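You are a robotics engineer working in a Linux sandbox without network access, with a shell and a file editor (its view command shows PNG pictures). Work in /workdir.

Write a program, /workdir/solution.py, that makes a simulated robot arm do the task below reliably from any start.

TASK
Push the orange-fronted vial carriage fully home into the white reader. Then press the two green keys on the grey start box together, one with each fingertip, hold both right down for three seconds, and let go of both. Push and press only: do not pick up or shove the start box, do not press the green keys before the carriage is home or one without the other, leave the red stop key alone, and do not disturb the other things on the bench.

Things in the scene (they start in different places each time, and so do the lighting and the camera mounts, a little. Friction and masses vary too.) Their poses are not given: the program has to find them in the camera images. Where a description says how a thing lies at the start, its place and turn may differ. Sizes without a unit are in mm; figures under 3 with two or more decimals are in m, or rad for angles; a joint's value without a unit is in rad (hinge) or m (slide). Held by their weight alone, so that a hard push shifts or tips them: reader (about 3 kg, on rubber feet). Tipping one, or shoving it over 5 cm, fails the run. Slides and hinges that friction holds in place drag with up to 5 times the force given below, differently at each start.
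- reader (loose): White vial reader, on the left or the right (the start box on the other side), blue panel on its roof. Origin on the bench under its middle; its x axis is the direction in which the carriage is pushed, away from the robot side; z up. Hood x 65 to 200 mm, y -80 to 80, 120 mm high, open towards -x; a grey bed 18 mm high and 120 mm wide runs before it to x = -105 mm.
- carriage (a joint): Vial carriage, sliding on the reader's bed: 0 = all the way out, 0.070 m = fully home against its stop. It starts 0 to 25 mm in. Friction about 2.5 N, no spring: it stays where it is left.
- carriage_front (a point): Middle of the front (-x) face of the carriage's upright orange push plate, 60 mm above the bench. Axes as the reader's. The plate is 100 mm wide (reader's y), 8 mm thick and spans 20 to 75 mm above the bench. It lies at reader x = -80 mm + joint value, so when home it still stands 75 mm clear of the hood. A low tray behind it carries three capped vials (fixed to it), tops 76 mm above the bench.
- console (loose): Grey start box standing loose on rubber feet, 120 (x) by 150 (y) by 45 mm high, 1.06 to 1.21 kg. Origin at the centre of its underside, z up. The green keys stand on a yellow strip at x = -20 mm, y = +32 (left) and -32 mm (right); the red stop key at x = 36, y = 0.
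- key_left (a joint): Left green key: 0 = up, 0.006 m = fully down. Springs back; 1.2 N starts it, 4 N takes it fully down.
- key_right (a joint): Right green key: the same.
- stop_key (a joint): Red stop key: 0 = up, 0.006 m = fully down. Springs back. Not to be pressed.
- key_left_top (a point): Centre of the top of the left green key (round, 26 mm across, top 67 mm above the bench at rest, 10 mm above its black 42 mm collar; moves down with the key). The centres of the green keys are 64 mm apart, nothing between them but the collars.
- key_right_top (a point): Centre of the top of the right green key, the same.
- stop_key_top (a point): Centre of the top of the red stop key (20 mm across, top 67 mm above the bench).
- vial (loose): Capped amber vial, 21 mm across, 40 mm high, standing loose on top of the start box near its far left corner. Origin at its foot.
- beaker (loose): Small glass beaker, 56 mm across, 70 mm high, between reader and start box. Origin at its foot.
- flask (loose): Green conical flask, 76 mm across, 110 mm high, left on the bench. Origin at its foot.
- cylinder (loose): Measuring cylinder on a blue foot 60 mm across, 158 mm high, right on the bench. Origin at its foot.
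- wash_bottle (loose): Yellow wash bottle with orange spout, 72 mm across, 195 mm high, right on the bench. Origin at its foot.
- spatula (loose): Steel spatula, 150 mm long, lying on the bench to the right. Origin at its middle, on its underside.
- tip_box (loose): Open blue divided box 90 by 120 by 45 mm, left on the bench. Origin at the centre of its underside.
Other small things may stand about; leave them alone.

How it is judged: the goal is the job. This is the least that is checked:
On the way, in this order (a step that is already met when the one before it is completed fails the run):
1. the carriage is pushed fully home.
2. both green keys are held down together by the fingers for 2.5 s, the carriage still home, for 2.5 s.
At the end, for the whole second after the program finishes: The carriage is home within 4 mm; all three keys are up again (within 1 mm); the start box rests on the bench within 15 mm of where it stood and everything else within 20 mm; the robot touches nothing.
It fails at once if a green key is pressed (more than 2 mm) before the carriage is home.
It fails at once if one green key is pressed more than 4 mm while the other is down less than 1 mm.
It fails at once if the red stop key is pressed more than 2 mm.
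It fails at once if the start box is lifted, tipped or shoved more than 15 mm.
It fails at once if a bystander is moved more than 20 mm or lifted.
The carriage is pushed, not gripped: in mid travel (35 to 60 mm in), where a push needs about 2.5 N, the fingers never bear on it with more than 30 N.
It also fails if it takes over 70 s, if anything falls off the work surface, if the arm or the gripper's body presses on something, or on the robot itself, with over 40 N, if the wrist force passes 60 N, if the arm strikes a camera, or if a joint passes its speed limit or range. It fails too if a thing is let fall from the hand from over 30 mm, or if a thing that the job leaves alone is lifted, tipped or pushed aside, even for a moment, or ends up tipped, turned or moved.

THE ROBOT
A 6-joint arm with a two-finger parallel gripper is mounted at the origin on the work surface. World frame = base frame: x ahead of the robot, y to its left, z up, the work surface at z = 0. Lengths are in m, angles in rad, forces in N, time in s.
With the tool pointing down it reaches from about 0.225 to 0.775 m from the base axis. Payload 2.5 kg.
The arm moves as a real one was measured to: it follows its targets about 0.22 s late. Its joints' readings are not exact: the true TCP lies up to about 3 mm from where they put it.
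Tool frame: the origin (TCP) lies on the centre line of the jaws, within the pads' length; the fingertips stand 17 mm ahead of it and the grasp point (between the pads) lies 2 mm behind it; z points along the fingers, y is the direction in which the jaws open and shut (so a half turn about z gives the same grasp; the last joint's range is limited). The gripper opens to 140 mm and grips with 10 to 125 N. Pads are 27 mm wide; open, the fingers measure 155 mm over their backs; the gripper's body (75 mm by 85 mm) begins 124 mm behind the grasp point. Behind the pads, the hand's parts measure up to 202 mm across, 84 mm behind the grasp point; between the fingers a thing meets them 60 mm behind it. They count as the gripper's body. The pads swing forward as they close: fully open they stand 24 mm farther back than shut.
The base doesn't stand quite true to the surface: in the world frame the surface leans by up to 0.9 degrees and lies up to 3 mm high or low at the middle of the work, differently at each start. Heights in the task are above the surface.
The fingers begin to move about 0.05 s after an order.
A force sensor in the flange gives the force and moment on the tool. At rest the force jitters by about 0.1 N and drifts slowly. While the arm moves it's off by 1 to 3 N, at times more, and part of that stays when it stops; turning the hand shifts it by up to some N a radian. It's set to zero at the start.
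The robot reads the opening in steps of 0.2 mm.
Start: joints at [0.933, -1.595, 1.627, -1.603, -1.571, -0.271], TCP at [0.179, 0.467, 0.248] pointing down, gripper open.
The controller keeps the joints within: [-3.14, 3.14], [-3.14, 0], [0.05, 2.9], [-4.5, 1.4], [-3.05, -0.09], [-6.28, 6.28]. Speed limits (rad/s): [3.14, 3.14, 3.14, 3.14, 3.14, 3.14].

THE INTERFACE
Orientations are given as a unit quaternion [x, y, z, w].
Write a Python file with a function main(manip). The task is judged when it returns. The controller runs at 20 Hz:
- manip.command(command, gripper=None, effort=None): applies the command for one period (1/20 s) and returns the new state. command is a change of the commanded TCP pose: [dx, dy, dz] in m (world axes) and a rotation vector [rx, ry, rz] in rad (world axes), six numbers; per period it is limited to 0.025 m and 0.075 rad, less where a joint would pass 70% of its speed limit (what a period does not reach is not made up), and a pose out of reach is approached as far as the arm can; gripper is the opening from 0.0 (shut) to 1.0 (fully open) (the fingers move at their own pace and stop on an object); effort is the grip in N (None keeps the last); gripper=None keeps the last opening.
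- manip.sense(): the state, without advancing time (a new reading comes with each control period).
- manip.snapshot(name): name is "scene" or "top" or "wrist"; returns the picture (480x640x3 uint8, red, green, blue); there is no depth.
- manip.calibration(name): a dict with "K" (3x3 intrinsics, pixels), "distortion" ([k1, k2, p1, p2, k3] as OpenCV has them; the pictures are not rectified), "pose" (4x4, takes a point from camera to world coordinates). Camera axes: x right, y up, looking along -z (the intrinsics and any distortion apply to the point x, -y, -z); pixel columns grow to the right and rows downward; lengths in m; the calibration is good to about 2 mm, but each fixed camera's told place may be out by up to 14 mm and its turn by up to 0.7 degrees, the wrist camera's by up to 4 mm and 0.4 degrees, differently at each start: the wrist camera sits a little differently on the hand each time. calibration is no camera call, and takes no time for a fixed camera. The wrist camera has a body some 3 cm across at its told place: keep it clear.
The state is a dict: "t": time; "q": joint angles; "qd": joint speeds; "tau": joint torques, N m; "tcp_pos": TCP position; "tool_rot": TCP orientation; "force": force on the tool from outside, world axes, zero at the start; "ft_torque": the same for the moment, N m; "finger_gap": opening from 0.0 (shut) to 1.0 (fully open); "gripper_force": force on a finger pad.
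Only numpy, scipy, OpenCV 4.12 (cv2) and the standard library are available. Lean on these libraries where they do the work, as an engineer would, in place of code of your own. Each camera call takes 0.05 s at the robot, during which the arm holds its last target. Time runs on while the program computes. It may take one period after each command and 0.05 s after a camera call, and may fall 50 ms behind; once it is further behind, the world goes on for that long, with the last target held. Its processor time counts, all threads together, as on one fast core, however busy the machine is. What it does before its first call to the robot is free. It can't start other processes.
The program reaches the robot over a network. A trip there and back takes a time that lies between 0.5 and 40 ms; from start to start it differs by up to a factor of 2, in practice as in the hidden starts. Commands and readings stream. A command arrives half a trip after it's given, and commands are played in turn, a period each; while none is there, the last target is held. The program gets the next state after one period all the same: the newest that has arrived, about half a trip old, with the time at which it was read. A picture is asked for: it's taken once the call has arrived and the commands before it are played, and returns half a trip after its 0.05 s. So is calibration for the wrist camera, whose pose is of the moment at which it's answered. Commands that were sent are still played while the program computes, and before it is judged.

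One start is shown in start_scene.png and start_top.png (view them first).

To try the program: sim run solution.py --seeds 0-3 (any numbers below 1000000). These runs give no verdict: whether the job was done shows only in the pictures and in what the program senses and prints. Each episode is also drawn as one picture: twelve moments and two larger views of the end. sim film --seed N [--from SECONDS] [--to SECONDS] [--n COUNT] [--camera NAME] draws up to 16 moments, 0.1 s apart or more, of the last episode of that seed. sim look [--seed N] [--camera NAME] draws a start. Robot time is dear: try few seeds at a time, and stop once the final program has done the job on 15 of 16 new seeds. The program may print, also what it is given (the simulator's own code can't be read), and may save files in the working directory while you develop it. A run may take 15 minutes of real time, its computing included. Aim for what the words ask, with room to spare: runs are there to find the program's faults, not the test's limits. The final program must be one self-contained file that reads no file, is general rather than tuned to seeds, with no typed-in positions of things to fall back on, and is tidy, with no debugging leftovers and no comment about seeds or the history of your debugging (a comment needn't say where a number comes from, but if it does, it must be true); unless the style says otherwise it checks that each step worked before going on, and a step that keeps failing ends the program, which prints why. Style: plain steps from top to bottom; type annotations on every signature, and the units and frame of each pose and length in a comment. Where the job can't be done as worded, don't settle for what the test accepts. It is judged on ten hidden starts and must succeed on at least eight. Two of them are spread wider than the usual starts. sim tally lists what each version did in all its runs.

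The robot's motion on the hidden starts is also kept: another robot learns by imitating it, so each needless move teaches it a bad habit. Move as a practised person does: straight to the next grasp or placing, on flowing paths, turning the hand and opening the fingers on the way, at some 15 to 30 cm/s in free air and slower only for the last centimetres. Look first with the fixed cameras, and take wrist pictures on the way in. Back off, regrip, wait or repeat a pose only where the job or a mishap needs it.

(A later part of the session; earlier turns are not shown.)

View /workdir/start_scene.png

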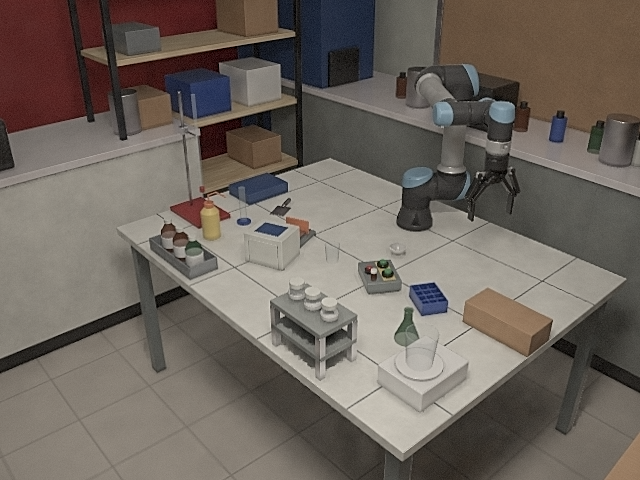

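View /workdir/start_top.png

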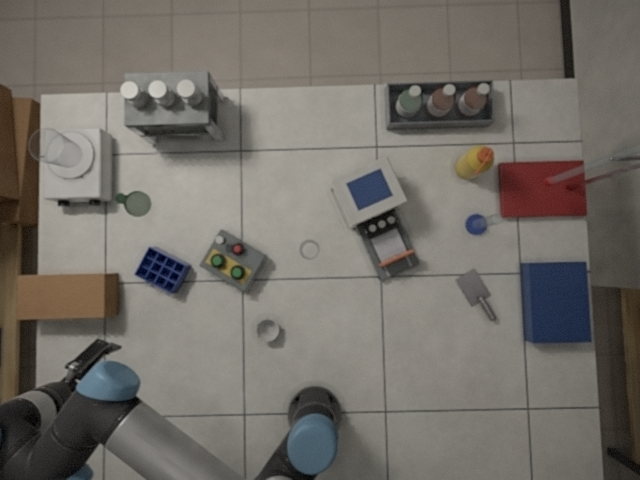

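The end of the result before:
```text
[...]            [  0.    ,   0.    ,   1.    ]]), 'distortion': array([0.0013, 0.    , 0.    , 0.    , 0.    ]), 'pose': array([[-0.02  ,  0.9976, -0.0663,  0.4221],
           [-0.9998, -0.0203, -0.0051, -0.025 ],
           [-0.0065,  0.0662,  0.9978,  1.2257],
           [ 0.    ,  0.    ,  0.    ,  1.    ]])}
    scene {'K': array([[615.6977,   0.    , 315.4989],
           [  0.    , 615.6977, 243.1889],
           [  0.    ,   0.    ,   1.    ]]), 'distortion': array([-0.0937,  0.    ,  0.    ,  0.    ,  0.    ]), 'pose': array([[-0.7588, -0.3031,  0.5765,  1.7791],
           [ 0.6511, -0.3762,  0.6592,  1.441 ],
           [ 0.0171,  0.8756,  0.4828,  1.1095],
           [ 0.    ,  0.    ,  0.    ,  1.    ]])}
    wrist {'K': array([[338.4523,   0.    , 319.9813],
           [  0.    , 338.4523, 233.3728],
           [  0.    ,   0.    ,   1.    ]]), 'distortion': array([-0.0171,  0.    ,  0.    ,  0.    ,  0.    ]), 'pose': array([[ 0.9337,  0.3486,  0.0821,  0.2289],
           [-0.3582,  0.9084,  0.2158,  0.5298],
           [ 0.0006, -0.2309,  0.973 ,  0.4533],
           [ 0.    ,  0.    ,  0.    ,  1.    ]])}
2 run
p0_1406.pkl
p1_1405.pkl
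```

```bash
cd /workdir; for s in $(seq 8 47); do sim look --seed $s --camera top >/dev/null; done; ls pics | wc -l; python3 -c "
import cv2,numpy as np,pickle,glob
o=[]
for f in sorted(glob.glob('d/p*.pkl')):
    D=pickle.load(open(f,'rb')); o.append(cv2.resize(D['top'][0][120:300,150:450,::-1],None,fx=4,fy=4,interpolation=cv2.INTER_CUBIC))
cv2.imwrite('m.png',np.vstack(o))
im=[cv2.imread(f'pics/look_{i}.png')[90:360,90:550] for i in range(11,51)]
cv2.imwrite('m2.png',np.vstack([np.hstack(im[i:i+5]) for i in range(0,40,5)]))
"
```

View /workdir/m.png

View /workdir/m2.png

```text
50
```

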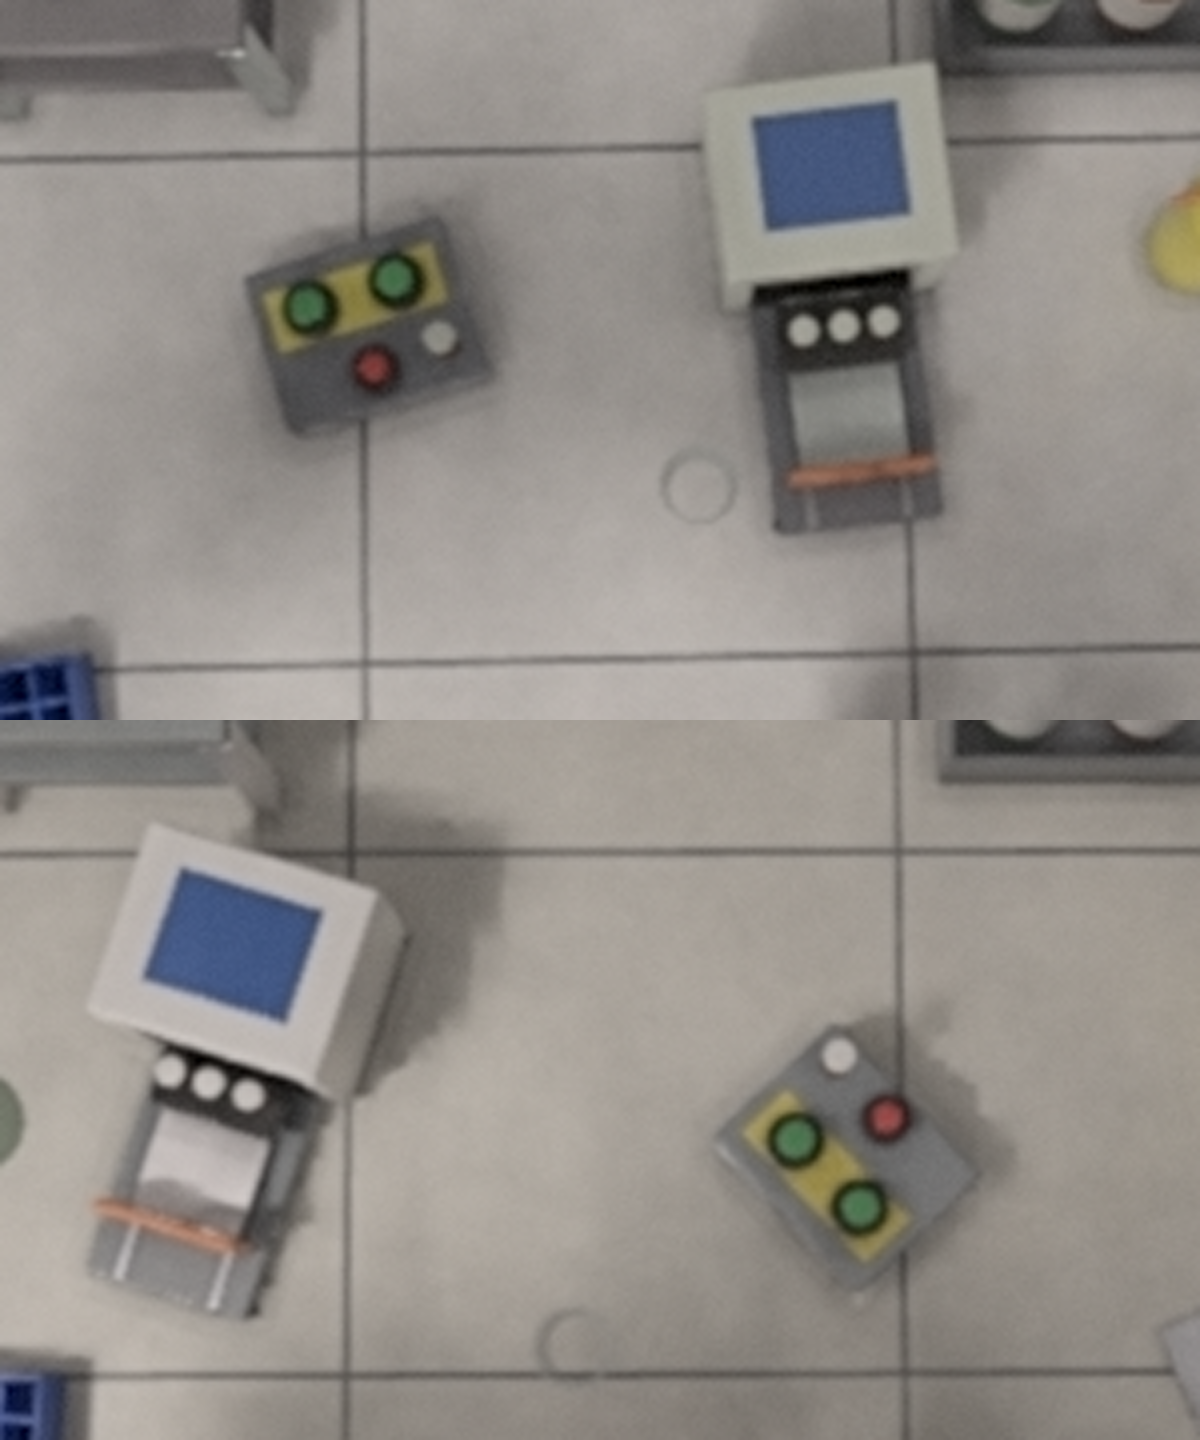

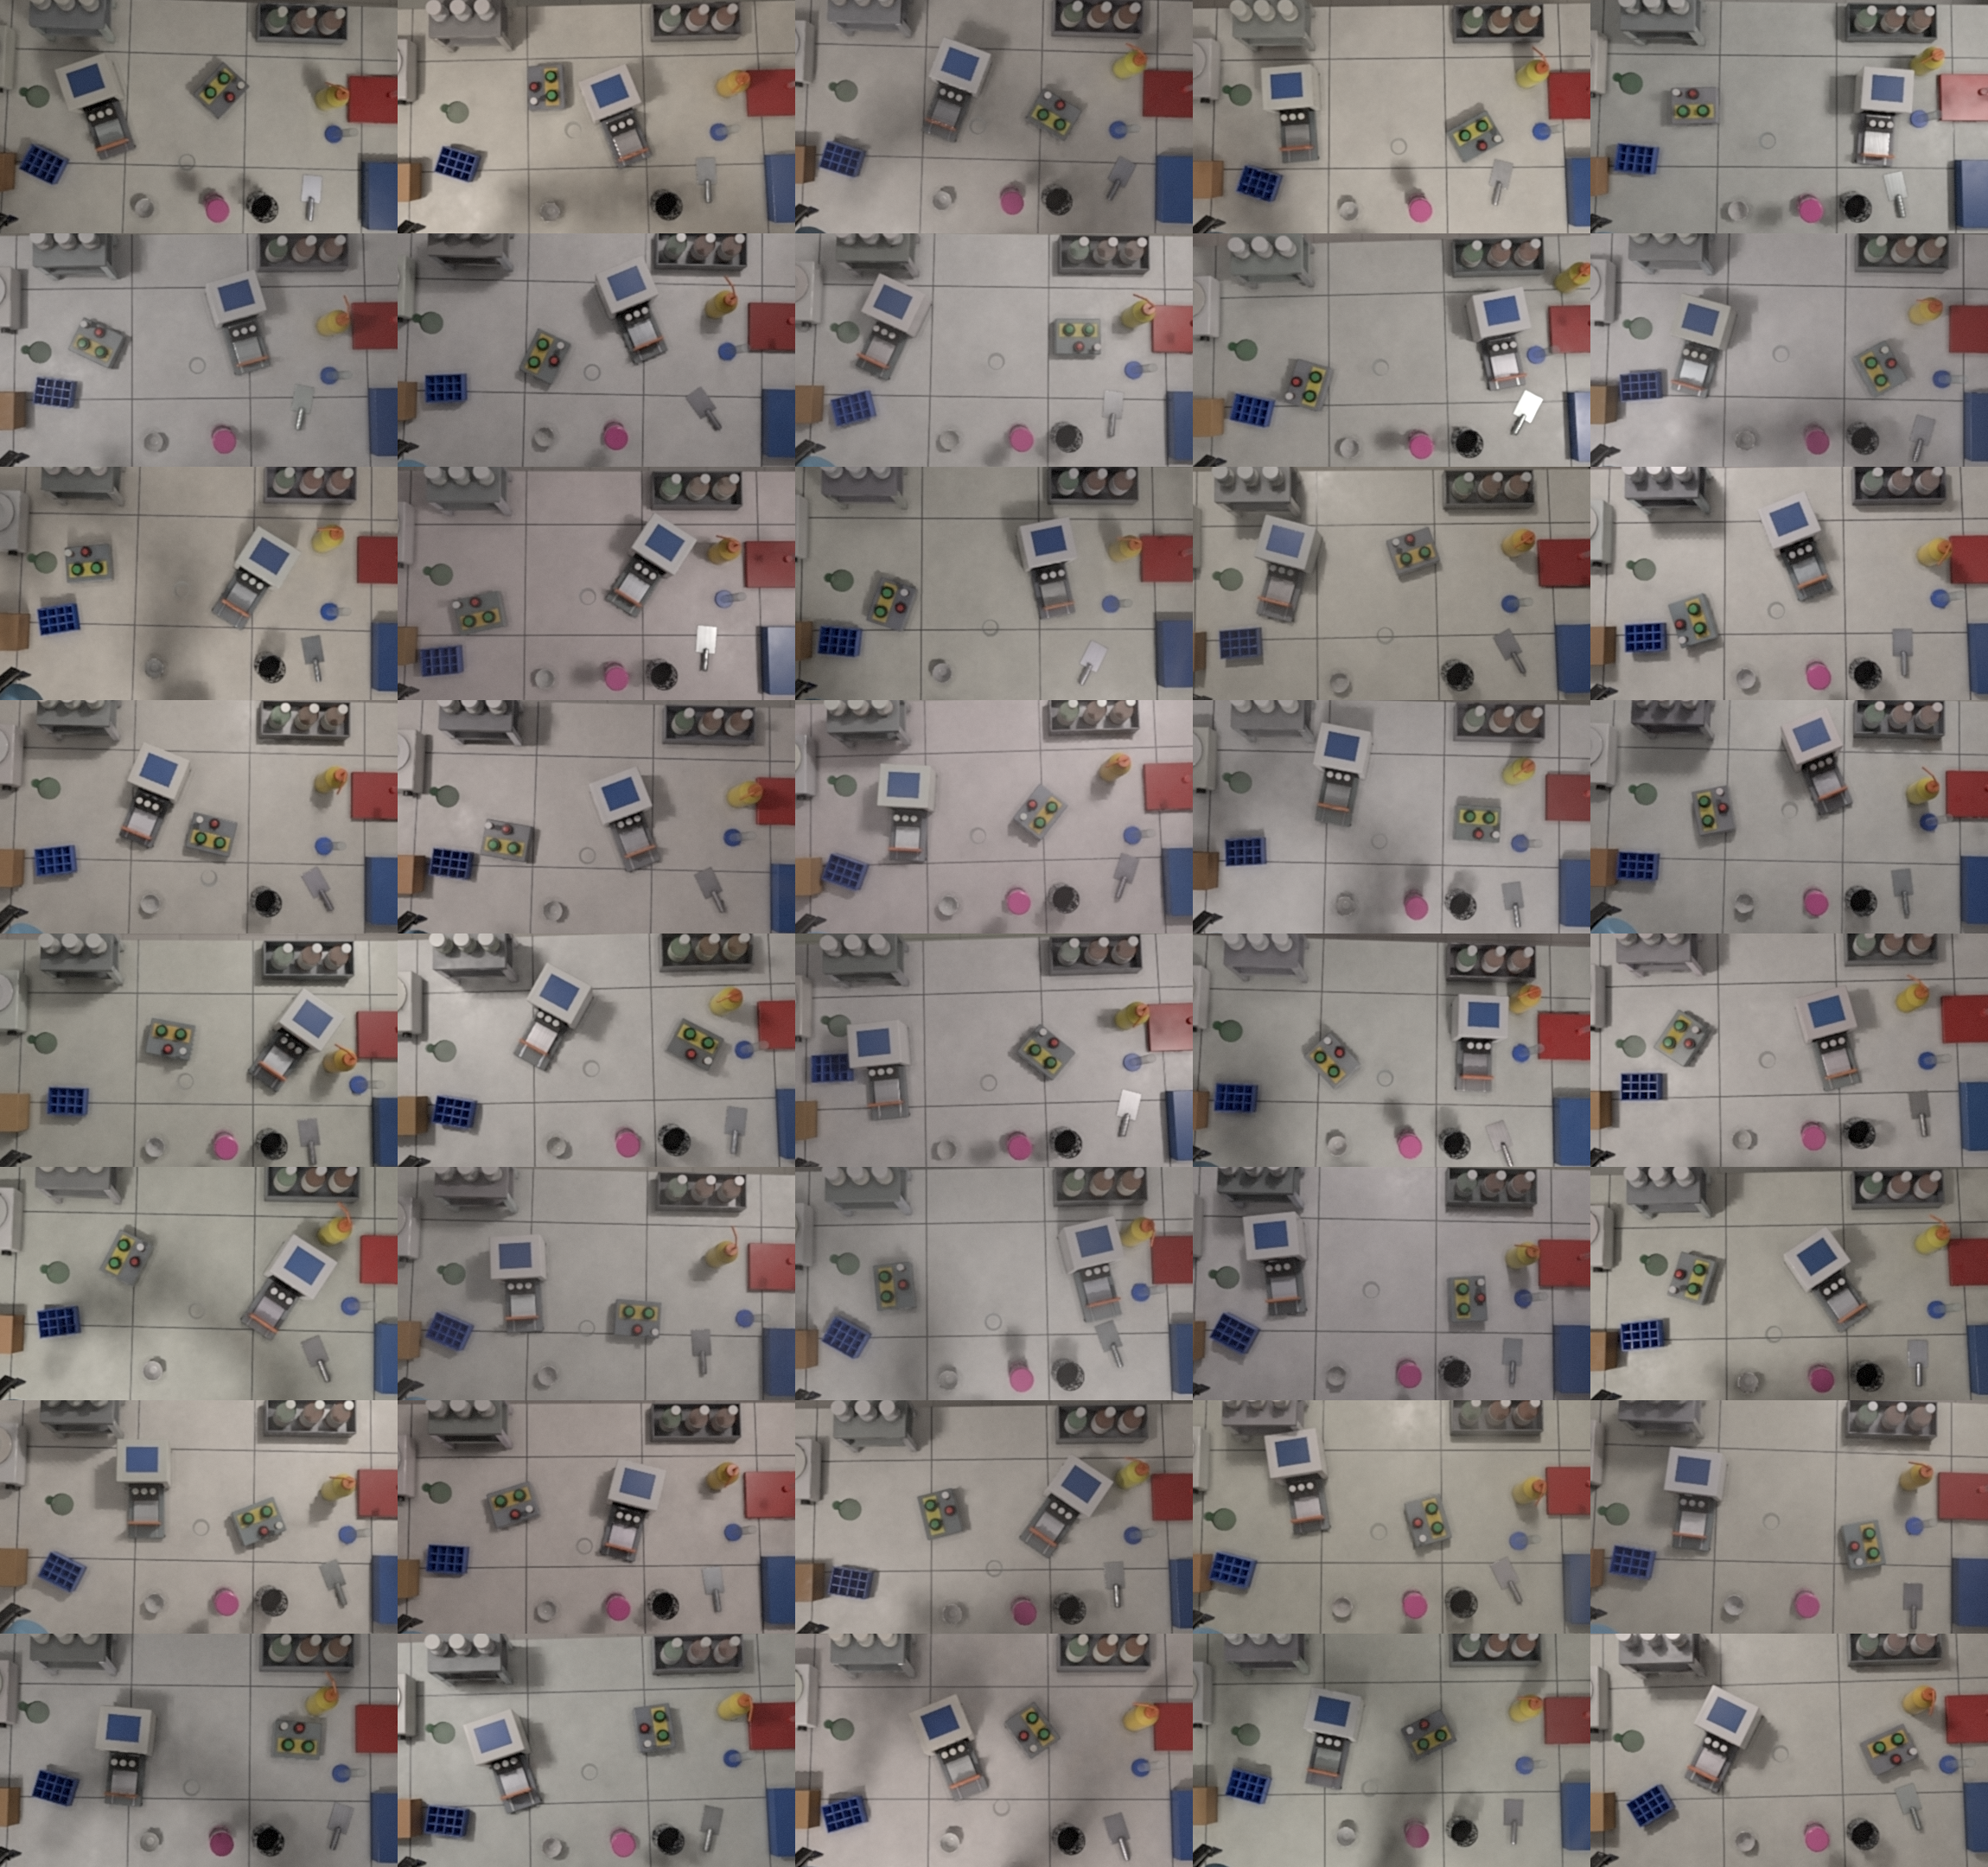

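```bash
cd /workdir; cat > col.py <<'E'
import cv2,numpy as np
# colour stats of hue bands
for i in list(range(1,9))+list(range(11,51)):
    im=cv2.imread(f'pics/look_{i}.png'); hsv=cv2.cvtColor(im,cv2.COLOR_BGR2HSV)
    out=[]
    for n,lo,hi,a0,a1 in (('g',(45,70,50),(85,255,255),25,110),('o',(3,80,70),(17,255,255),60,260),('b',(100,60,50),(125,255,255),850,1300)):
        m=cv2.inRange(hsv,lo,hi); m[:100]=0; m[300:]=0; m[:,:125]=0; m[:,500:]=0
        k,l,st,c=cv2.connectedComponentsWithStats(m)
        for j in range(1,k):
            if a0<st[j,4]<a1: out.append(f"{n}{st[j,4]}{np.median(hsv[l==j],0).astype(int)}")
    print(i,*out)
E
python3 col.py
```

```text
1 g78[ 58  80 106] g79[ 58  81 106] o91[  9  86 171] b1033[110 126 130]
2 g80[59 85 95] g78[59 87 92] o219[ 11 155 152] o162[  9  97 126] b958[110 112 122]
3 g72[59 84 84] g72[59 85 82] o86[  9  86 128] b948[112 108  94] b872[115 112  82]
4 g48[ 60  78 128] g75[ 60  82 123] o175[  9  99 138] b993[111 124 120]
5 g77[58 81 88] g64[59 80 88] o111[  7  90 149] b929[111  89 122] b1185[113 150  82]
6 g45[ 60  77 104] o137[  7  91 114] b1024[111 130  95]
7 o76[11 81 90] o247[ 11 140 132] o128[  9  87 130] b922[112  86  78] b1288[115 122  74]
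8 g56[ 62  79 116] g58[ 62  80 121] o142[ 14 157 148] o134[  9  96 131] b988[112 104 127] b1265[114 145  88]
11 g86[59 84 94] g79[59 85 98] o209[ 10 102 115] b1015[111 120  80] b856[114 132  73]
12 g78[ 56  83 118] g80[ 56  82 122] o154[  9  98 126] b957[111 115 114] b965[115 108  91]
13 g48[55 76 79] g31[60 75 95] b972[111 106 105] b1229[116 101  77]
14 g79[ 58  85 114] g74[ 57  84 113] o112[ 11  83 106] o95[ 11  83 107] o228[ 10 159 152] o175[  8  97 119] b939[111 120 110]
15 g67[ 61  78 110] g85[ 58  81 100] o212[ 11 137 174] o69[  9  90 125] b888[112  78 126] b1192[113 148  91]
16 o74[  9  83 121] b948[112  98  98] b1138[116  82  78]
17 g83[59 83 97] g85[58 85 93] o238[ 10 137 127] o105[  8  94 117] b885[112  76 115] b1086[113 152  77]
18 o133[ 11  96 158] o133[  7  93 128] b857[112  77 106] b1096[115 110  94]
19 g78[60 86 95] g86[60 86 98] b1003[111 111 128] b876[113 158  93]
20 g34[ 62  78 115] g37[ 62  77 116] b931[112  84 112]
21 g85[ 60  93 108] g85[ 59  90 109] o150[  9  93 139] b951[112  94 106] b1286[113 159  87]
22 o109[  7  93 115] b961[111 105 108]
23 g85[62 85 93] g83[62 83 92] b976[112 117  94]
24 o130[  9  88 129]
25 g78[ 61  80 109] g88[ 62  82 111] o174[ 14 155 142] o146[  9  99 134] b978[112  97 122] b1116[114 150  86]
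26 g74[ 59  81 112] g63[ 59  81 112] o81[ 3 98 96] o135[  7  95 130] b947[111 105 123]
27 o77[ 15 155 137] o117[  8  86 124] b1008[111 124 104] b925[115 106  80]
28 o80[  6  84 123] b867[112  78 124] b1122[117  97  82]
29 o199[ 11 138 143] o146[  9  90 121] b953[111 106 104] b1104[114 128  75]
30 g46[59 77 99] g27[ 61  75 103] o225[ 10 155 130] o118[  7 101 120] b869[113  82 125] b1058[114 141  83]
31 g53[56 79 97] g39[ 62  76 112] o155[  8 107 117] b872[112  75 129] b1165[113 143  85]
32 g87[58 88 97] g89[58 87 95] o232[ 11 160 134] o67[  9  89 143] b942[111  92 121]
33 o116[  8  87 117] b970[112  91 101]
34 g71[59 80 99] g70[ 57  81 102] o165[  7  96 149] b948[110 117 113] b966[114 147  69]
35 o150[ 10  98 132] b1020[109 122 105] b880[115  91  87]
36 g97[ 60  86 109] g93[ 60  83 111] o185[  8  96 141] b1056[110 104 129] b1238[113 144  75]
37 o227[ 10 109 146] o65[  8  85 112]
38 o163[ 10 144 135] o69[  7  83 141] b1254[115  99  91]
39 o109[  8  92 111] b1056[111 112 100] b932[115 129  77]
40 g68[ 57  78 105] g50[56 77 93] o195[ 11 158 133] o163[  9  98 131] b990[110 116  95] b1213[114 113  93]
41 o208[ 12 130 161] o126[ 10  88 127] b942[111 106 122] b1130[114 118  84]
42 g29[ 60  74 100] g54[59 75 92] o125[  7  99 123] b1121[113 147  74]
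43 o166[  8  95 125] b928[112  92  93]
44 o173[  8  99 119] b909[111  87 104] b896[113 149  88]
45 o111[ 4 95 94] o75[  7  84 116] b943[113  82 104] b1184[116 111  84]
46 g86[59 83 92] g88[59 81 88] o81[10 89 90] b1054[111 122  97] b989[113 139  71]
47 g76[59 81 99] g75[60 84 97] o104[  8  90 132]
48 g79[ 59  81 102] g57[57 78 89] o154[ 10  85 102] o162[ 10  85 102] o180[ 12 148 148] o169[  8  96 156] b989[112 115  91]
49 g59[60 81 78] g26[61 75 77] o155[  9  93 129] b1007[110 120  87]
50 g88[ 59  88 108] g80[ 59  84 110] o176[  7  99 149] b870[112  75 124] b970[113 145  85]
```

```bash
cd /workdir; cat > solution.py <<'E'
"""Push the vial carriage home, then hold both green start keys down for three seconds.

Lengths are in m, angles in rad, forces in N and times in s. Positions are in the world
(base) frame unless a comment says otherwise. The hand points straight down throughout, so
its pose is a TCP position and a yaw: the heading of the tool's x axis, which is square to
the direction in which the jaws open.
"""
from dataclasses import dataclass
from itertools import combinations
from typing import Any, Callable, Optional

import cv2
import numpy as np
from scipy.interpolate import BSpline
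from scipy.spatial.transform import Rotation

cv2.setNumThreads(1)

UP = np.array([0.0, 0.0, 1.0])  # unit vector, world frame
PERIOD = 0.05  # s, one control period

# Reader. Heights are m above the bench; other lengths are m along the reader's axes.
PANEL_HEIGHT = 0.121
PANEL_SIZE = np.array([0.100, 0.080])  # y by x
PANEL_TO_HOME = 0.145  # x, from the plate's front face when home to the panel's centre
PLATE_HEIGHT = 0.075
PLATE_WIDTH = 0.100
PLATE_THICKNESS = 0.008
STROKE_RANGE = (0.045, 0.070)  # x, travel left to the carriage at the start

# Start box. Heights are m above the bench; other lengths are m across its top.
KEY_HEIGHT = 0.067
KEY_WALL = 0.010  # height of the green wall that shows above the collar
KEY_DIAMETER = 0.026
KEY_SPACING = 0.064
KEY_TRAVEL = 0.006

# Hand. Lengths are m in the tool frame.
TIP_AHEAD = 0.017  # z, from the TCP to the fingertips
PAD_HALF_WIDTH = 0.0135  # x
PAD_THICKNESS = 0.0075  # y
FULL_OPENING = 0.140  # y
KEY_OPENING = (KEY_SPACING - PAD_THICKNESS) / FULL_OPENING  # share of fully open

# Motion.
CRUISE_SPEED = 0.28  # m/s, in free air
LOOK_SPEED = 0.12  # m/s, while a wrist picture is taken
ACCELERATION = 0.6  # m/s^2
TURN_RATE = 1.2  # rad/s


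class StepFailed(Exception):
    """A step did not work, and the job cannot go on."""


def heading(yaw: float) -> np.ndarray:
    """Level unit vector (world frame) at a yaw (rad)."""
    return np.array([np.cos(yaw), np.sin(yaw), 0.0])


def at_height(point: np.ndarray, z: float) -> np.ndarray:
    """The point (m, world frame) moved straight up or down to height z (m)."""
    return np.array([point[0], point[1], z])


# ---------------------------------------------------------------- seeing


@dataclass
class View:
    """A picture and the calibration of the camera that took it."""

    image: np.ndarray  # red, green, blue
    intrinsics: np.ndarray  # pixels
    distortion: np.ndarray
    pose: np.ndarray  # 4x4, camera frame to world frame, m

    @property
    def eye(self) -> np.ndarray:
        """Where the camera is (m, world frame)."""
        return self.pose[:3, 3]

    def on_plane(self, pixels: np.ndarray, z: float) -> np.ndarray:
        """Where the pixels' rays meet the level plane at height z (m, world frame)."""
        flat = cv2.undistortPoints(pixels.reshape(-1, 1, 2).astype(float), self.intrinsics,
                                   self.distortion).reshape(-1, 2)
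        rays = np.c_[flat[:, 0], -flat[:, 1], -np.ones(len(flat))] @ self.pose[:3, :3].T
        return self.eye + rays * ((z - self.eye[2]) / rays[:, 2:])


@dataclass
class Patch:
    """A patch of one colour, laid out on a level plane."""

    outline: np.ndarray  # Nx3, m, world frame
    centre: np.ndarray  # m, world frame: middle of the tightest rectangle around it
    size: np.ndarray  # m, long and short side of that rectangle
    yaw: float  # rad, world frame: heading of the short side, up to a half turn


@dataclass
class Carriage:
    front: np.ndarray  # m, world frame: middle of the top edge of the plate's front face
    yaw: float  # rad, world frame: direction of the push
    stroke: float  # m, travel left until it is home


@dataclass
class Keys:
    middle: np.ndarray  # m, world frame: halfway between the tops of the green keys
    yaw: float  # rad, world frame: square to the line of the keys, up to a half turn


def find_patches(view: View, colour: str, z: float) -> list[Patch]:
    """All patches of a colour, taken to lie at height z (m, world frame)."""
    zoom = 4  # outlines are traced on an enlarged crop, to a fraction of a pixel
    grey = np.median(view.image[::8, ::8].reshape(-1, 3), axis=0)
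    balanced = cv2.GaussianBlur(view.image.astype(np.float32), (3, 3), 0.6)
    red, green, blue = (c * float(grey.mean() / g) for c, g in zip(cv2.split(balanced), grey))
    if colour == "green":
        strength = green - np.maximum(red, blue)
    elif colour == "blue":
        strength = blue - np.maximum(red, green)
    else:
        strength = red - np.maximum(green, blue)
    count, labels, stats, _ = cv2.connectedComponentsWithStats((strength > 9).astype(np.uint8))
    patches = []
    for label in range(1, count):
        left, top, width, height, area = stats[label]
        if not 20 <= area <= 20000:
            continue
        left, top = max(left - 2, 0), max(top - 2, 0)
        crop = np.s_[top:top + height + 4, left:left + width + 4]
        own = (labels[crop] == label).astype(np.uint8)
        level = 0.5 * np.percentile(strength[crop][own > 0], 80)
        alone = strength[crop] * cv2.dilate(own, np.ones((3, 3), np.uint8))
        mask = cv2.resize(alone, None, fx=zoom, fy=zoom) > level
        contours, _ = cv2.findContours(mask.astype(np.uint8), cv2.RETR_EXTERNAL,
                                       cv2.CHAIN_APPROX_NONE)
        pixels = max(contours, key=cv2.contourArea).reshape(-1, 2)
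        outline = view.on_plane((pixels + 0.5) / zoom - 0.5 + (left, top), z)
        centre, sides, degrees = cv2.minAreaRect(outline[:, :2].astype(np.float32))
        yaw = np.radians(degrees) + (np.pi / 2 if sides[0] > sides[1] else 0.0)
        patches.append(Patch(outline, at_height(centre, z), np.sort(sides)[::-1], yaw))
    return patches


def find_plates(view: View) -> list[Patch]:
    """Orange patches that have about the shape of the push plate."""
    return [patch for patch in find_patches(view, "orange", PLATE_HEIGHT)
            if 0.8 * PLATE_WIDTH < patch.size[0] < 1.35 * PLATE_WIDTH and patch.size[1] < 0.045]


def plate_front(view: View, plate: Patch, yaw: float) -> np.ndarray:
    """Middle of the top front edge (m, world frame) of a plate that faces along yaw (rad).

    The plate's lower parts spread towards the camera in the picture, so it is measured
    from the edges that lie farthest from the camera: those belong to its top.
    """
    front = at_height(view.eye, PLATE_HEIGHT)
    for axis, extent, trim in ((heading(yaw), PLATE_THICKNESS, 15),
                               (heading(yaw + np.pi / 2), PLATE_WIDTH, 1)):
        low, high = np.percentile((plate.outline - view.eye) @ axis, [trim, 100 - trim])
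        if low > 0:
            front = front + axis * (high - extent / 2)
        elif high < 0:
            front = front + axis * (low + extent / 2)
        else:
            front = front + axis * (low + high) / 2
    return front - heading(yaw) * PLATE_THICKNESS / 2


def find_carriage(view: View) -> Optional[Carriage]:
    """The carriage in a top view: an orange plate squarely before a blue panel."""
    panels = [patch for patch in find_patches(view, "blue", PANEL_HEIGHT)
              if np.abs(patch.size - PANEL_SIZE).max() < 0.015]
    best, least_misfit = None, 1.0
    for plate in find_plates(view):
        for panel in panels:
            yaw = np.arctan2(*(panel.centre - plate.centre)[1::-1])
            front = plate_front(view, plate, yaw)
            yaw = np.arctan2(*(panel.centre - front)[1::-1])
            stroke = (panel.centre - front) @ heading(yaw) - PANEL_TO_HOME
            misfit = max(abs(stroke - np.mean(STROKE_RANGE)) / 0.035,
                         abs(np.sin(panel.yaw - yaw)) / 0.2, abs(np.sin(plate.yaw - yaw)) / 0.2)
            if misfit < least_misfit:
                best, least_misfit = Carriage(front, yaw, stroke), misfit
    return best


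def refine_carriage(view: View, rough: Carriage) -> Optional[Carriage]:
    """The carriage in a wrist view, near where the top camera saw it."""
    for plate in find_plates(view):
        front = plate_front(view, plate, rough.yaw)
        if np.linalg.norm(front - rough.front) < 0.05 and abs(np.sin(plate.yaw - rough.yaw)) < 0.2:
            return Carriage(front, rough.yaw, rough.stroke)
    return None


def find_keys(view: View) -> Optional[Keys]:
    """The pair of round green patches that best fits the keys; their spacing gives the height."""
    z = KEY_HEIGHT - KEY_WALL / 2  # m: an outline takes in the key's wall as well as its top
    discs = []
    for patch in find_patches(view, "green", z):
        centre, radius = cv2.minEnclosingCircle(patch.outline[:, :2].astype(np.float32))
        if abs(2 * radius - KEY_DIAMETER) < 0.008 and patch.size[1] > KEY_DIAMETER / 2:
            discs.append(at_height(centre, z))
    best, least_misfit = None, 0.006
    for one, other in combinations(discs, 2):
        spacing = np.linalg.norm(one - other)
        if abs(spacing - KEY_SPACING) < least_misfit:
            middle = view.eye + ((one + other) / 2 - view.eye) * KEY_SPACING / spacing
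            yaw = np.arctan2(*(one - other)[1::-1]) + np.pi / 2
            best, least_misfit = Keys(middle + UP * KEY_WALL / 2, yaw), abs(spacing - KEY_SPACING)
    return best
E
cat > off.py <<'E'
import cv2,numpy as np,pickle,glob,time
from solution import *
np.set_printoptions(precision=4,suppress=True)
D=pickle.load(open(sorted(glob.glob('d/p*'))[0],'rb')); c=D['top'][1]
for i in list(range(1,9))+list(range(11,51)):
    im=cv2.imread(f'pics/look_{i}.png')[...,::-1].copy()
    v=View(im,c['K'],c['distortion'],c['pose']); t=time.time()
    C=find_carriage(v);K=find_keys(v); t=time.time()-t
    print(i,C and (C.front,round(np.degrees(C.yaw),1).item(),round(C.stroke,4).item()),K and K.middle,[p.size for p in find_plates(v)],[p.size for p in find_patches(v,'blue',.121) if abs(p.size-PANEL_SIZE).max()<.015],round(t,3))
E
python3 off.py
```

```text
1 (array([0.4777, 0.3435, 0.075 ]), -18.0, 0.0563) [ 0.5115 -0.1165  0.0846] [array([0.1067, 0.0168])] [array([0.1014, 0.0806])] 0.035
2 (array([ 0.4983, -0.1389,  0.075 ]), 5.4, 0.0583) [0.6344 0.2163 0.0579] [array([0.0998, 0.0171])] [array([0.0956, 0.0761])] 0.029
3 (array([0.5172, 0.2024, 0.075 ]), -17.2, 0.057) [ 0.4968 -0.2777  0.043 ] [array([0.1022, 0.0154]), array([0.1057, 0.0208])] [array([0.0999, 0.0794])] 0.029
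4 (array([ 0.502 , -0.2266,  0.075 ]), 19.1, 0.055) [0.5356 0.2349 0.0557] [array([0.1011, 0.0169])] [array([0.0976, 0.0774])] 0.031
5 (array([ 0.3785, -0.2196,  0.075 ]), 4.6, 0.0541) [0.5992 0.2068 0.0306] [array([0.0972, 0.0156])] [array([0.0945, 0.0745])] 0.028
6 (array([ 0.3765, -0.3318,  0.075 ]), 0.1, 0.0622) [0.4701 0.3737 0.0737] [array([0.1072, 0.0164])] [array([0.0986, 0.0797])] 0.034
7 (array([0.4053, 0.2896, 0.075 ]), 0.9, 0.0711) [ 0.6741 -0.0855  0.0608] [array([0.1023, 0.0164])] [array([0.0984, 0.078 ])] 0.033
8 (array([ 0.4547, -0.1205,  0.075 ]), 3.9, 0.0628) [0.6023 0.1491 0.0742] [array([0.1014, 0.017 ])] [array([0.1006, 0.0805])] 0.027
11 (array([0.4516, 0.2638, 0.075 ]), 18.9, 0.0661) [ 0.6383 -0.0773  0.0726] [array([0.1017, 0.0176])] [array([0.0976, 0.077 ])] 0.028
12 (array([ 0.4068, -0.1326,  0.075 ]), 20.1, 0.0721) [0.6444 0.1316 0.0569] [array([0.1005, 0.0173])] [array([0.0992, 0.0797])] 0.028
13 (array([0.515 , 0.1565, 0.075 ]), -20.9, 0.0512) [ 0.5258 -0.2018  0.0625] [array([0.1019, 0.0159])] [array([0.0994, 0.079 ])] 0.028
14 (array([0.4426, 0.2916, 0.075 ]), 4.5, 0.048) [ 0.4876 -0.2808  0.0621] [array([0.1021, 0.0159])] [array([0.0941, 0.0745])] 0.026
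15 (array([ 0.4056, -0.2951,  0.075 ]), -6.9, 0.0644) [0.5613 0.2912 0.0861] [array([0.1048, 0.0168])] [array([0.0968, 0.0774])] 0.028
16 (array([ 0.4965, -0.1869,  0.075 ]), 14.4, 0.0645) [0.5533 0.3319 0.0685] [array([0.1014, 0.0155])] [array([0.0983, 0.0786])] 0.029
17 (array([ 0.5538, -0.1829,  0.075 ]), 20.6, 0.0519) [0.5311 0.1714 0.0784] [array([0.1009, 0.0166])] [array([0.1007, 0.0809])] 0.026
18 (array([0.5035, 0.3788, 0.075 ]), -24.5, 0.0588) [ 0.6001 -0.2928  0.0661] [array([0.1052, 0.0172])] [array([0.1002, 0.0796])] 0.029
19 (array([ 0.4346, -0.3914,  0.075 ]), 9.1, 0.07) [0.4252 0.2432 0.06  ] [array([0.1044, 0.0153])] [array([0.0996, 0.0785])] 0.029
20 (array([0.4248, 0.3153, 0.075 ]), -15.7, 0.0712) [ 0.4637 -0.2952  0.0592] [array([0.1035, 0.0159]), array([0.1343, 0.0349])] [array([0.099 , 0.0788])] 0.036
21 (array([ 0.4563, -0.1284,  0.075 ]), -34.2, 0.0432) [0.5952 0.3503 0.0607] [array([0.0974, 0.016 ])] [array([0.0967, 0.0776])] 0.029
22 (array([ 0.4871, -0.1145,  0.075 ]), -34.4, 0.0576) [0.4308 0.3618 0.0796] [array([0.0978, 0.0166])] [array([0.0956, 0.0763])] 0.026
23 (array([ 0.4609, -0.2171,  0.075 ]), 8.5, 0.0569) [0.4838 0.3371 0.0812] [array([0.0866, 0.0356]), array([0.096 , 0.0163])] [array([0.0969, 0.0781])] 0.027
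24 (array([0.479 , 0.3655, 0.075 ]), -15.8, 0.0535) [ 0.6247 -0.0934  0.0897] [array([0.1072, 0.0172])] [array([0.1065, 0.0844])] 0.022
25 (array([ 0.5402, -0.0899,  0.075 ]), 20.3, 0.0603) [0.4308 0.2827 0.0805] [array([0.0996, 0.0163]), array([0.0971, 0.0264])] [array([0.1006, 0.0801])] 0.027
26 (array([0.4817, 0.1885, 0.075 ]), -22.6, 0.0707) [ 0.4624 -0.0514  0.0426] [array([0.0855, 0.0298]), array([0.1013, 0.0164])] [array([0.0975, 0.0777])] 0.03
27 (array([ 0.4163, -0.1549,  0.075 ]), 19.1, 0.0509) [0.4483 0.2846 0.0762] [array([0.102, 0.017])] [array([0.0992, 0.0797])] 0.027
28 (array([0.4337, 0.2741, 0.075 ]), -3.5, 0.0596) [ 0.5432 -0.1857  0.0496] [array([0.1062, 0.0164]), array([0.0825, 0.0288])] [array([0.0955, 0.076 ])] 0.03
29 (array([0.5721, 0.1714, 0.075 ]), -11.4, 0.0419) [ 0.5333 -0.3043  0.0466] [array([0.1016, 0.0173])] [array([0.0979, 0.0775])] 0.029
30 (array([ 0.6097, -0.1561,  0.075 ]), 20.2, 0.0446) [0.5628 0.2536 0.0726] [array([0.0996, 0.0187])] [array([0.0987, 0.0797])] 0.03
31 (array([ 0.4652, -0.2468,  0.075 ]), -37.7, 0.0533) [0.5995 0.0737 0.0644] [array([0.0989, 0.0182]), array([0.1121, 0.0359])] [array([0.0998, 0.0799])] 0.03
32 (array([0.5499, 0.1871, 0.075 ]), -28.9, 0.0443) [ 0.5683 -0.3425  0.0869] [array([0.1016, 0.0159])] [array([0.1004, 0.0811])] 0.024
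33 (array([0.3693, 0.3378, 0.075 ]), 4.9, 0.0499) [ 0.5146 -0.1711  0.0846] [array([0.1123, 0.0167])] [array([0.0987, 0.0786])] 0.025
34 (array([ 0.4457, -0.2825,  0.075 ]), -5.7, 0.0462) [0.4957 0.1933 0.0751] [array([0.0979, 0.0163])] [array([0.0935, 0.0745])] 0.273
35 (array([ 0.4543, -0.1811,  0.075 ]), 13.8, 0.0561) [0.5953 0.3488 0.0945] [array([0.1019, 0.0171])] [array([0.1012, 0.0814])] 0.025
36 (array([ 0.4073, -0.2177,  0.075 ]), -35.3, 0.0678) [0.638  0.2397 0.0811] [array([0.1001, 0.0175])] [array([0.1033, 0.0839])] 0.024
37 (array([0.4316, 0.227 , 0.075 ]), 1.7, 0.0478) [ 0.4436 -0.154   0.0335] [array([0.1045, 0.0173])] [array([0.1012, 0.0815])] 0.027
38 (array([ 0.4632, -0.368 ,  0.075 ]), 11.6, 0.0521) [0.5344 0.3347 0.0758] [array([0.1049, 0.016 ])] [array([0.1012, 0.081 ])] 0.026
39 (array([0.4919, 0.3369, 0.075 ]), 5.5, 0.0557) [ 0.4844 -0.2463  0.0678] [array([0.1067, 0.0169])] [array([0.1038, 0.0823])] 0.026
40 (array([ 0.4321, -0.2192,  0.075 ]), 32.8, 0.0708) [0.5585 0.2846 0.0778] [array([0.1034, 0.0172])] [array([0.1024, 0.0831])] 0.028
41 (array([0.5205, 0.1605, 0.075 ]), -1.1, 0.05) [ 0.5407 -0.205   0.0697] [array([0.1009, 0.0156])] [array([0.0975, 0.0775])] 0.028
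42 (array([ 0.4357, -0.0884,  0.075 ]), -15.9, 0.0601) [0.6088 0.2679 0.0532] [array([0.099 , 0.0166])] [array([0.0969, 0.0771])] 0.027
43 (array([ 0.4705, -0.1697,  0.075 ]), -36.3, 0.0507) [0.5496 0.1831 0.0699] [array([0.0988, 0.0183])] [array([0.0999, 0.0805])] 0.027
44 (array([0.5356, 0.2566, 0.075 ]), 8.8, 0.0633) [ 0.5305 -0.1526  0.0877] [array([0.1045, 0.018 ])] [array([0.1026, 0.0825])] 0.026
45 (array([0.484 , 0.3096, 0.075 ]), -8.5, 0.0559) [ 0.4479 -0.2788  0.0677] [array([0.1082, 0.0155])] [array([0.1059, 0.0845])] 0.026
46 (array([0.3934, 0.2371, 0.075 ]), -5.7, 0.0686) [ 0.5462 -0.3343  0.0768] [array([0.1035, 0.0159])] [array([0.0996, 0.0793])] 0.03
47 (array([0.4029, 0.242 , 0.075 ]), 18.4, 0.0446) [ 0.6151 -0.2288  0.0623] [array([0.1015, 0.0164])] [array([0.1001, 0.0803])] 0.024
48 (array([0.4383, 0.079 , 0.075 ]), 20.9, 0.0515) [ 0.6121 -0.1587  0.0844] [array([0.1016, 0.0165])] [array([0.0983, 0.0778])] 0.024
49 (array([0.4663, 0.2052, 0.075 ]), -11.6, 0.0493) [ 0.5694 -0.1468  0.0716] [array([0.0998, 0.0162]), array([0.0845, 0.0216])] [array([0.0995, 0.0799])] 0.022
50 (array([0.4608, 0.2672, 0.075 ]), -26.4, 0.0623) [ 0.5531 -0.3337  0.0813] [array([0.1042, 0.0189])] [array([0.1017, 0.0814])] 0.028
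```

```bash
cd /workdir; python3 - <<'E'
s=open('solution.py').read()
s=s.replace('''            yaw = np.arctan2(*(panel.centre - plate.centre)[1::-1])
            front = plate_front(view, plate, yaw)
            yaw = np.arctan2(*(panel.centre - front)[1::-1])
''','''            yaw = yaw_of(panel.centre - plate.centre)
            front = plate.centre - heading(yaw) * PLATE_THICKNESS / 2
''')
s=s.replace('''def at_height(''','''def yaw_of(vector: np.ndarray) -> float:
    """Heading (rad) of a vector in the world frame."""
    return float(np.arctan2(vector[1], vector[0]))


def nearest_half_turn(yaw: float, reference: float) -> float:
    """The yaw (rad), give or take half turns, that lies nearest to the reference (rad)."""
    return reference + (yaw - reference + np.pi / 2) % np.pi - np.pi / 2


def at_height(''')
s=s[:s.index('def find_keys')]+'''def find_keys(view: View, close_up: bool) -> Optional[Keys]:
    """The pair of round green patches that best fits the keys.

    In a close-up their spacing is sharp enough to give their height as well.
    """
    z = KEY_HEIGHT - KEY_WALL / 2  # m: an outline takes in the key's wall as well as its top
    discs = []
    for patch in find_patches(view, "green", z):
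        centre, radius = cv2.minEnclosingCircle(patch.outline[:, :2].astype(np.float32))
        if abs(2 * radius - KEY_DIAMETER) < 0.008 and patch.size[1] > KEY_DIAMETER / 2:
            discs.append(at_height(centre, z))
    best, least_misfit = None, 0.006
    for one, other in combinations(discs, 2):
        spacing = np.linalg.norm(one - other)
        if abs(spacing - KEY_SPACING) < least_misfit:
            scale = KEY_SPACING / spacing if close_up else 1.0
            middle = view.eye + ((one + other) / 2 - view.eye) * scale + UP * KEY_WALL / 2
            best = Keys(middle, yaw_of(one - other) + np.pi / 2)
            least_misfit = abs(spacing - KEY_SPACING)
    return best


# ---------------------------------------------------------------- moving


class Arm:
    """The robot, with the target last sent to it and its newest state."""

    def __init__(self, manip: Any) -> None:
        self.manip = manip
        self.state = manip.sense()
        self.target = self.tips  # m, world frame: the point between the fingertips
        self.yaw = yaw_of(Rotation.from_quat(self.state["tool_rot"]).as_matrix()[:, 0])  # rad
        self.speed = 0.0  # m/s, of the target

    @property
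    def tips(self) -> np.ndarray:
        """The measured point between the fingertips (m, world frame)."""
        return np.array(self.state["tcp_pos"]) - UP * TIP_AHEAD

    @property
    def force(self) -> np.ndarray:
        """The measured force on the hand (N, world frame)."""
        return np.array(self.state["force"])

    def step(self, target: np.ndarray, yaw: float, opening: Optional[float] = None) -> None:
        """One period towards a fingertip position (m, world frame) and yaw (rad)."""
        move = target - self.target
        self.state = self.manip.command([*move, 0.0, 0.0, yaw - self.yaw], gripper=opening)
        self.target, self.yaw, self.speed = target, yaw, np.linalg.norm(move) / PERIOD

    def look(self, camera: str) -> View:
        """A picture from a camera."""
        image = self.manip.snapshot(camera)
        told = self.manip.calibration(camera)
        return View(image, np.array(told["K"]), np.array(told["distortion"]), np.array(told["pose"]))

    def glide(self, points: list[np.ndarray], yaw: float, end_speed: float,
              top_speed: float = CRUISE_SPEED, opening: Optional[float] = None,
              clear_height: float = 0.0) -> None:
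        """Flow along the points (m, world frame), rounding the corners, to the last one.

        Once the fingertips are above clear_height (m, world frame), the hand turns to yaw
        (rad) and the fingers go to the opening. Speeds are in m/s.
        """
        corners = np.array([self.target, *points])
        degree = min(2, len(points))
        knots = np.r_[[0.0] * degree, np.linspace(0, 1, len(corners) - degree + 1), [1.0] * degree]
        path = BSpline(knots, corners, degree)(np.linspace(0, 1, 200))
        steps = np.maximum(np.linalg.norm(np.diff(path, axis=0), axis=1), 1e-9)
        along = np.r_[0.0, np.cumsum(steps)]

        # Speed along the path: slower in bends, with ramps between.
        directions = np.diff(path, axis=0) / steps[:, None]
        bend = np.linalg.norm(np.diff(directions, axis=0), axis=1) / steps[1:]  # 1/m
        limit = np.minimum(top_speed, np.sqrt(ACCELERATION / np.maximum(bend, 1e-6)))
        limit = np.r_[self.speed, limit, end_speed]
        ramps = limit ** 2 + 2 * ACCELERATION * np.abs(along[:, None] - along)
        speed = np.sqrt(ramps.min(axis=1))
        times = np.r_[0.0, np.cumsum(2 * steps / (speed[1:] + speed[:-1]))]

        # The turn is spread over the clear part of the path, and may stretch the move.
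        clear_share = times[np.argmax(path[:, 2] >= clear_height)] / times[-1]
        turn_share = 0.9 * (1 - clear_share)
        start_yaw, turn = self.yaw, yaw - self.yaw
        duration = max(times[-1], 1.5 * abs(turn) / TURN_RATE / turn_share)
        for share in np.linspace(0, 1, int(np.ceil(duration / PERIOD)) + 1)[1:]:
            point = np.array([np.interp(share * times[-1], times, axis) for axis in path.T])
            done = np.clip((share - clear_share) / turn_share, 0, 1)
            self.step(point, start_yaw + turn * done ** 2 * (3 - 2 * done),
                      opening if share >= clear_share else None)


def main(manip: Any) -> None:
    arm = Arm(manip)
    top = arm.look("top")
    rough, keys = find_carriage(top), find_keys(top, False)
    print(rough, keys)
    ahead = heading(rough.yaw)
    stand = rough.front - ahead * 0.035
    lookp = at_height(stand, 0.13)
    arm.glide([at_height(stand, 0.22), lookp], rough.yaw, LOOK_SPEED, opening=0.0)
    c = refine_carriage(arm.look("wrist"), rough); print(c)
    for i in range(12): arm.step(arm.target, arm.yaw)
    c = refine_carriage(arm.look("wrist"), rough); print(c)
    touch = at_height(c.front - ahead * PAD_HALF_WIDTH, 0.045)
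    stand = touch - ahead * 0.022
    arm.glide([at_height(stand, 0.09), stand, touch - ahead * 0.005], c.yaw, 0.05)
    arm.glide([touch + ahead * (c.stroke - 0.010)], c.yaw, 0.015, 0.08)
    for i in range(40):
        arm.step(arm.target + ahead * 0.012 * PERIOD, arm.yaw)
        if -arm.force @ ahead > 20: break
    print('stop', (arm.tips - touch) @ ahead, c.stroke)
    for i in range(8): arm.step(arm.target, arm.yaw)
    back = arm.target - ahead * 0.02
    mid = keys.middle + c.front - rough.front
    yaw = nearest_half_turn(keys.yaw, arm.yaw)
    lookp = at_height(mid - heading(yaw) * 0.015, 0.15)
    arm.glide([back, at_height(back, 0.19), at_height(lookp, 0.21), lookp], yaw, LOOK_SPEED, opening=KEY_OPENING, clear_height=0.09)
    k = find_keys(arm.look("wrist"), True); print(k)
    for i in range(12): arm.step(arm.target, arm.yaw)
    k = find_keys(arm.look("wrist"), True); print(k)
    arm.glide([k.middle + UP * 0.04, k.middle + UP * 0.008], nearest_half_turn(k.yaw, arm.yaw), 0.02)
    f0 = arm.force[2]
    for i in range(50):
        arm.step(arm.target - UP * 0.012 * PERIOD, arm.yaw)
        if arm.force[2] - f0 > 20: break
    for i in range(62): arm.step(arm.target, arm.yaw)
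    arm.look("wrist")
    arm.glide([arm.target + UP * 0.07], arm.yaw, 0.0)
'''
open('solution.py','w').write(s)
E
cat > wrap.txt <<'E'

_main = main
class _Log:
    def __init__(s, m): s.m = m; s.log = []; s.pics = []; s.sum = np.zeros(6)
    def sense(s): return s.m.sense()
    def command(s, c, gripper=None, effort=None):
        st = s.m.command(c, gripper=gripper, effort=effort); s.sum = s.sum + c
        s.log.append(dict(st, cmd=s.sum)); return st
    def snapshot(s, n):
        a = s.m.sense(); im = s.m.snapshot(n); s.pics.append(dict(n=n, im=im, a=a, b=s.m.sense(), i=len(s.log))); return im
    def calibration(s, n):
        c = s.m.calibration(n)
        if s.pics: s.pics[-1].update(cal=c, c=s.m.sense())
        return c
def main(manip):
    import pickle, os
    np.set_printoptions(precision=4, suppress=True)
    L = _Log(manip); s0 = manip.sense()
    try: _main(L)
    finally:
        name = f'd/r{len(os.listdir("d")):03d}_{os.getpid()}.pkl'
        print(name); pickle.dump(dict(log=L.log, pics=L.pics, s0=s0), open(name, 'wb'))
E
cat solution.py wrap.txt > dev.py; sim run dev.py --seeds 0-1
```

```text
seed 0: stopped at 13.03 s: the force at the wrist passed 60 N (13.03 s)
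  peaks (forces smoothed over 0.04 s; joint_speed as a share of its limit): {'wrist_N': 60.25, 'joint_speed': 0.24}
  printed:
    Carriage(front=array([0.492 , 0.3116, 0.075 ]), yaw=-0.29453686922128053, stroke=np.float64(0.04997305416128747)) Keys(middle=array([ 0.5268, -0.1407,  0.067 ]), yaw=2.314989918765817)
    Carriage(front=array([0.482, 0.31 , 0.075]), yaw=-0.29453686922128053, stroke=np.float64(0.04997305416128747))
    Carriage(front=array([0.4772, 0.3131, 0.075 ]), yaw=-0.29453686922128053, stroke=np.float64(0.04997305416128747))
    stop 0.05942576334288018 0.04997305416128747
    Keys(middle=array([ 0.5169, -0.1468,  0.064 ]), yaw=2.338783888806396)
    Keys(middle=array([ 0.5173, -0.1398,  0.0714]), yaw=-0.80835584254846)
    d/r002_3702.pkl
seed 1: ran (17.93 s)
  peaks (forces smoothed over 0.04 s; joint_speed as a share of its limit): {'wrist_N': 49.04, 'joint_speed': 0.25}
  printed:
    Carriage(front=array([ 0.4948, -0.1399,  0.075 ]), yaw=0.09684918219417442, stroke=np.float64(0.06196295216394812)) Keys(middle=array([0.633 , 0.2142, 0.067 ]), yaw=0.29150308311536133)
    Carriage(front=array([ 0.5091, -0.1645,  0.075 ]), yaw=0.09684918219417442, stroke=np.float64(0.06196295216394812))
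    Carriage(front=array([ 0.5052, -0.1571,  0.075 ]), yaw=0.09684918219417442, stroke=np.float64(0.06196295216394812))
    stop 0.06485822846895631 0.06196295216394812
    Keys(middle=array([0.6424, 0.2075, 0.0591]), yaw=0.2971365443309293)
    Keys(middle=array([0.6406, 0.1999, 0.0662]), yaw=3.4417765577442676)
    d/r003_3703.pkl
seed 0 drawn, picture: /workdir/pics/film_4_0.png
seed 1 drawn, picture: /workdir/pics/film_4_1.png
2 run
```

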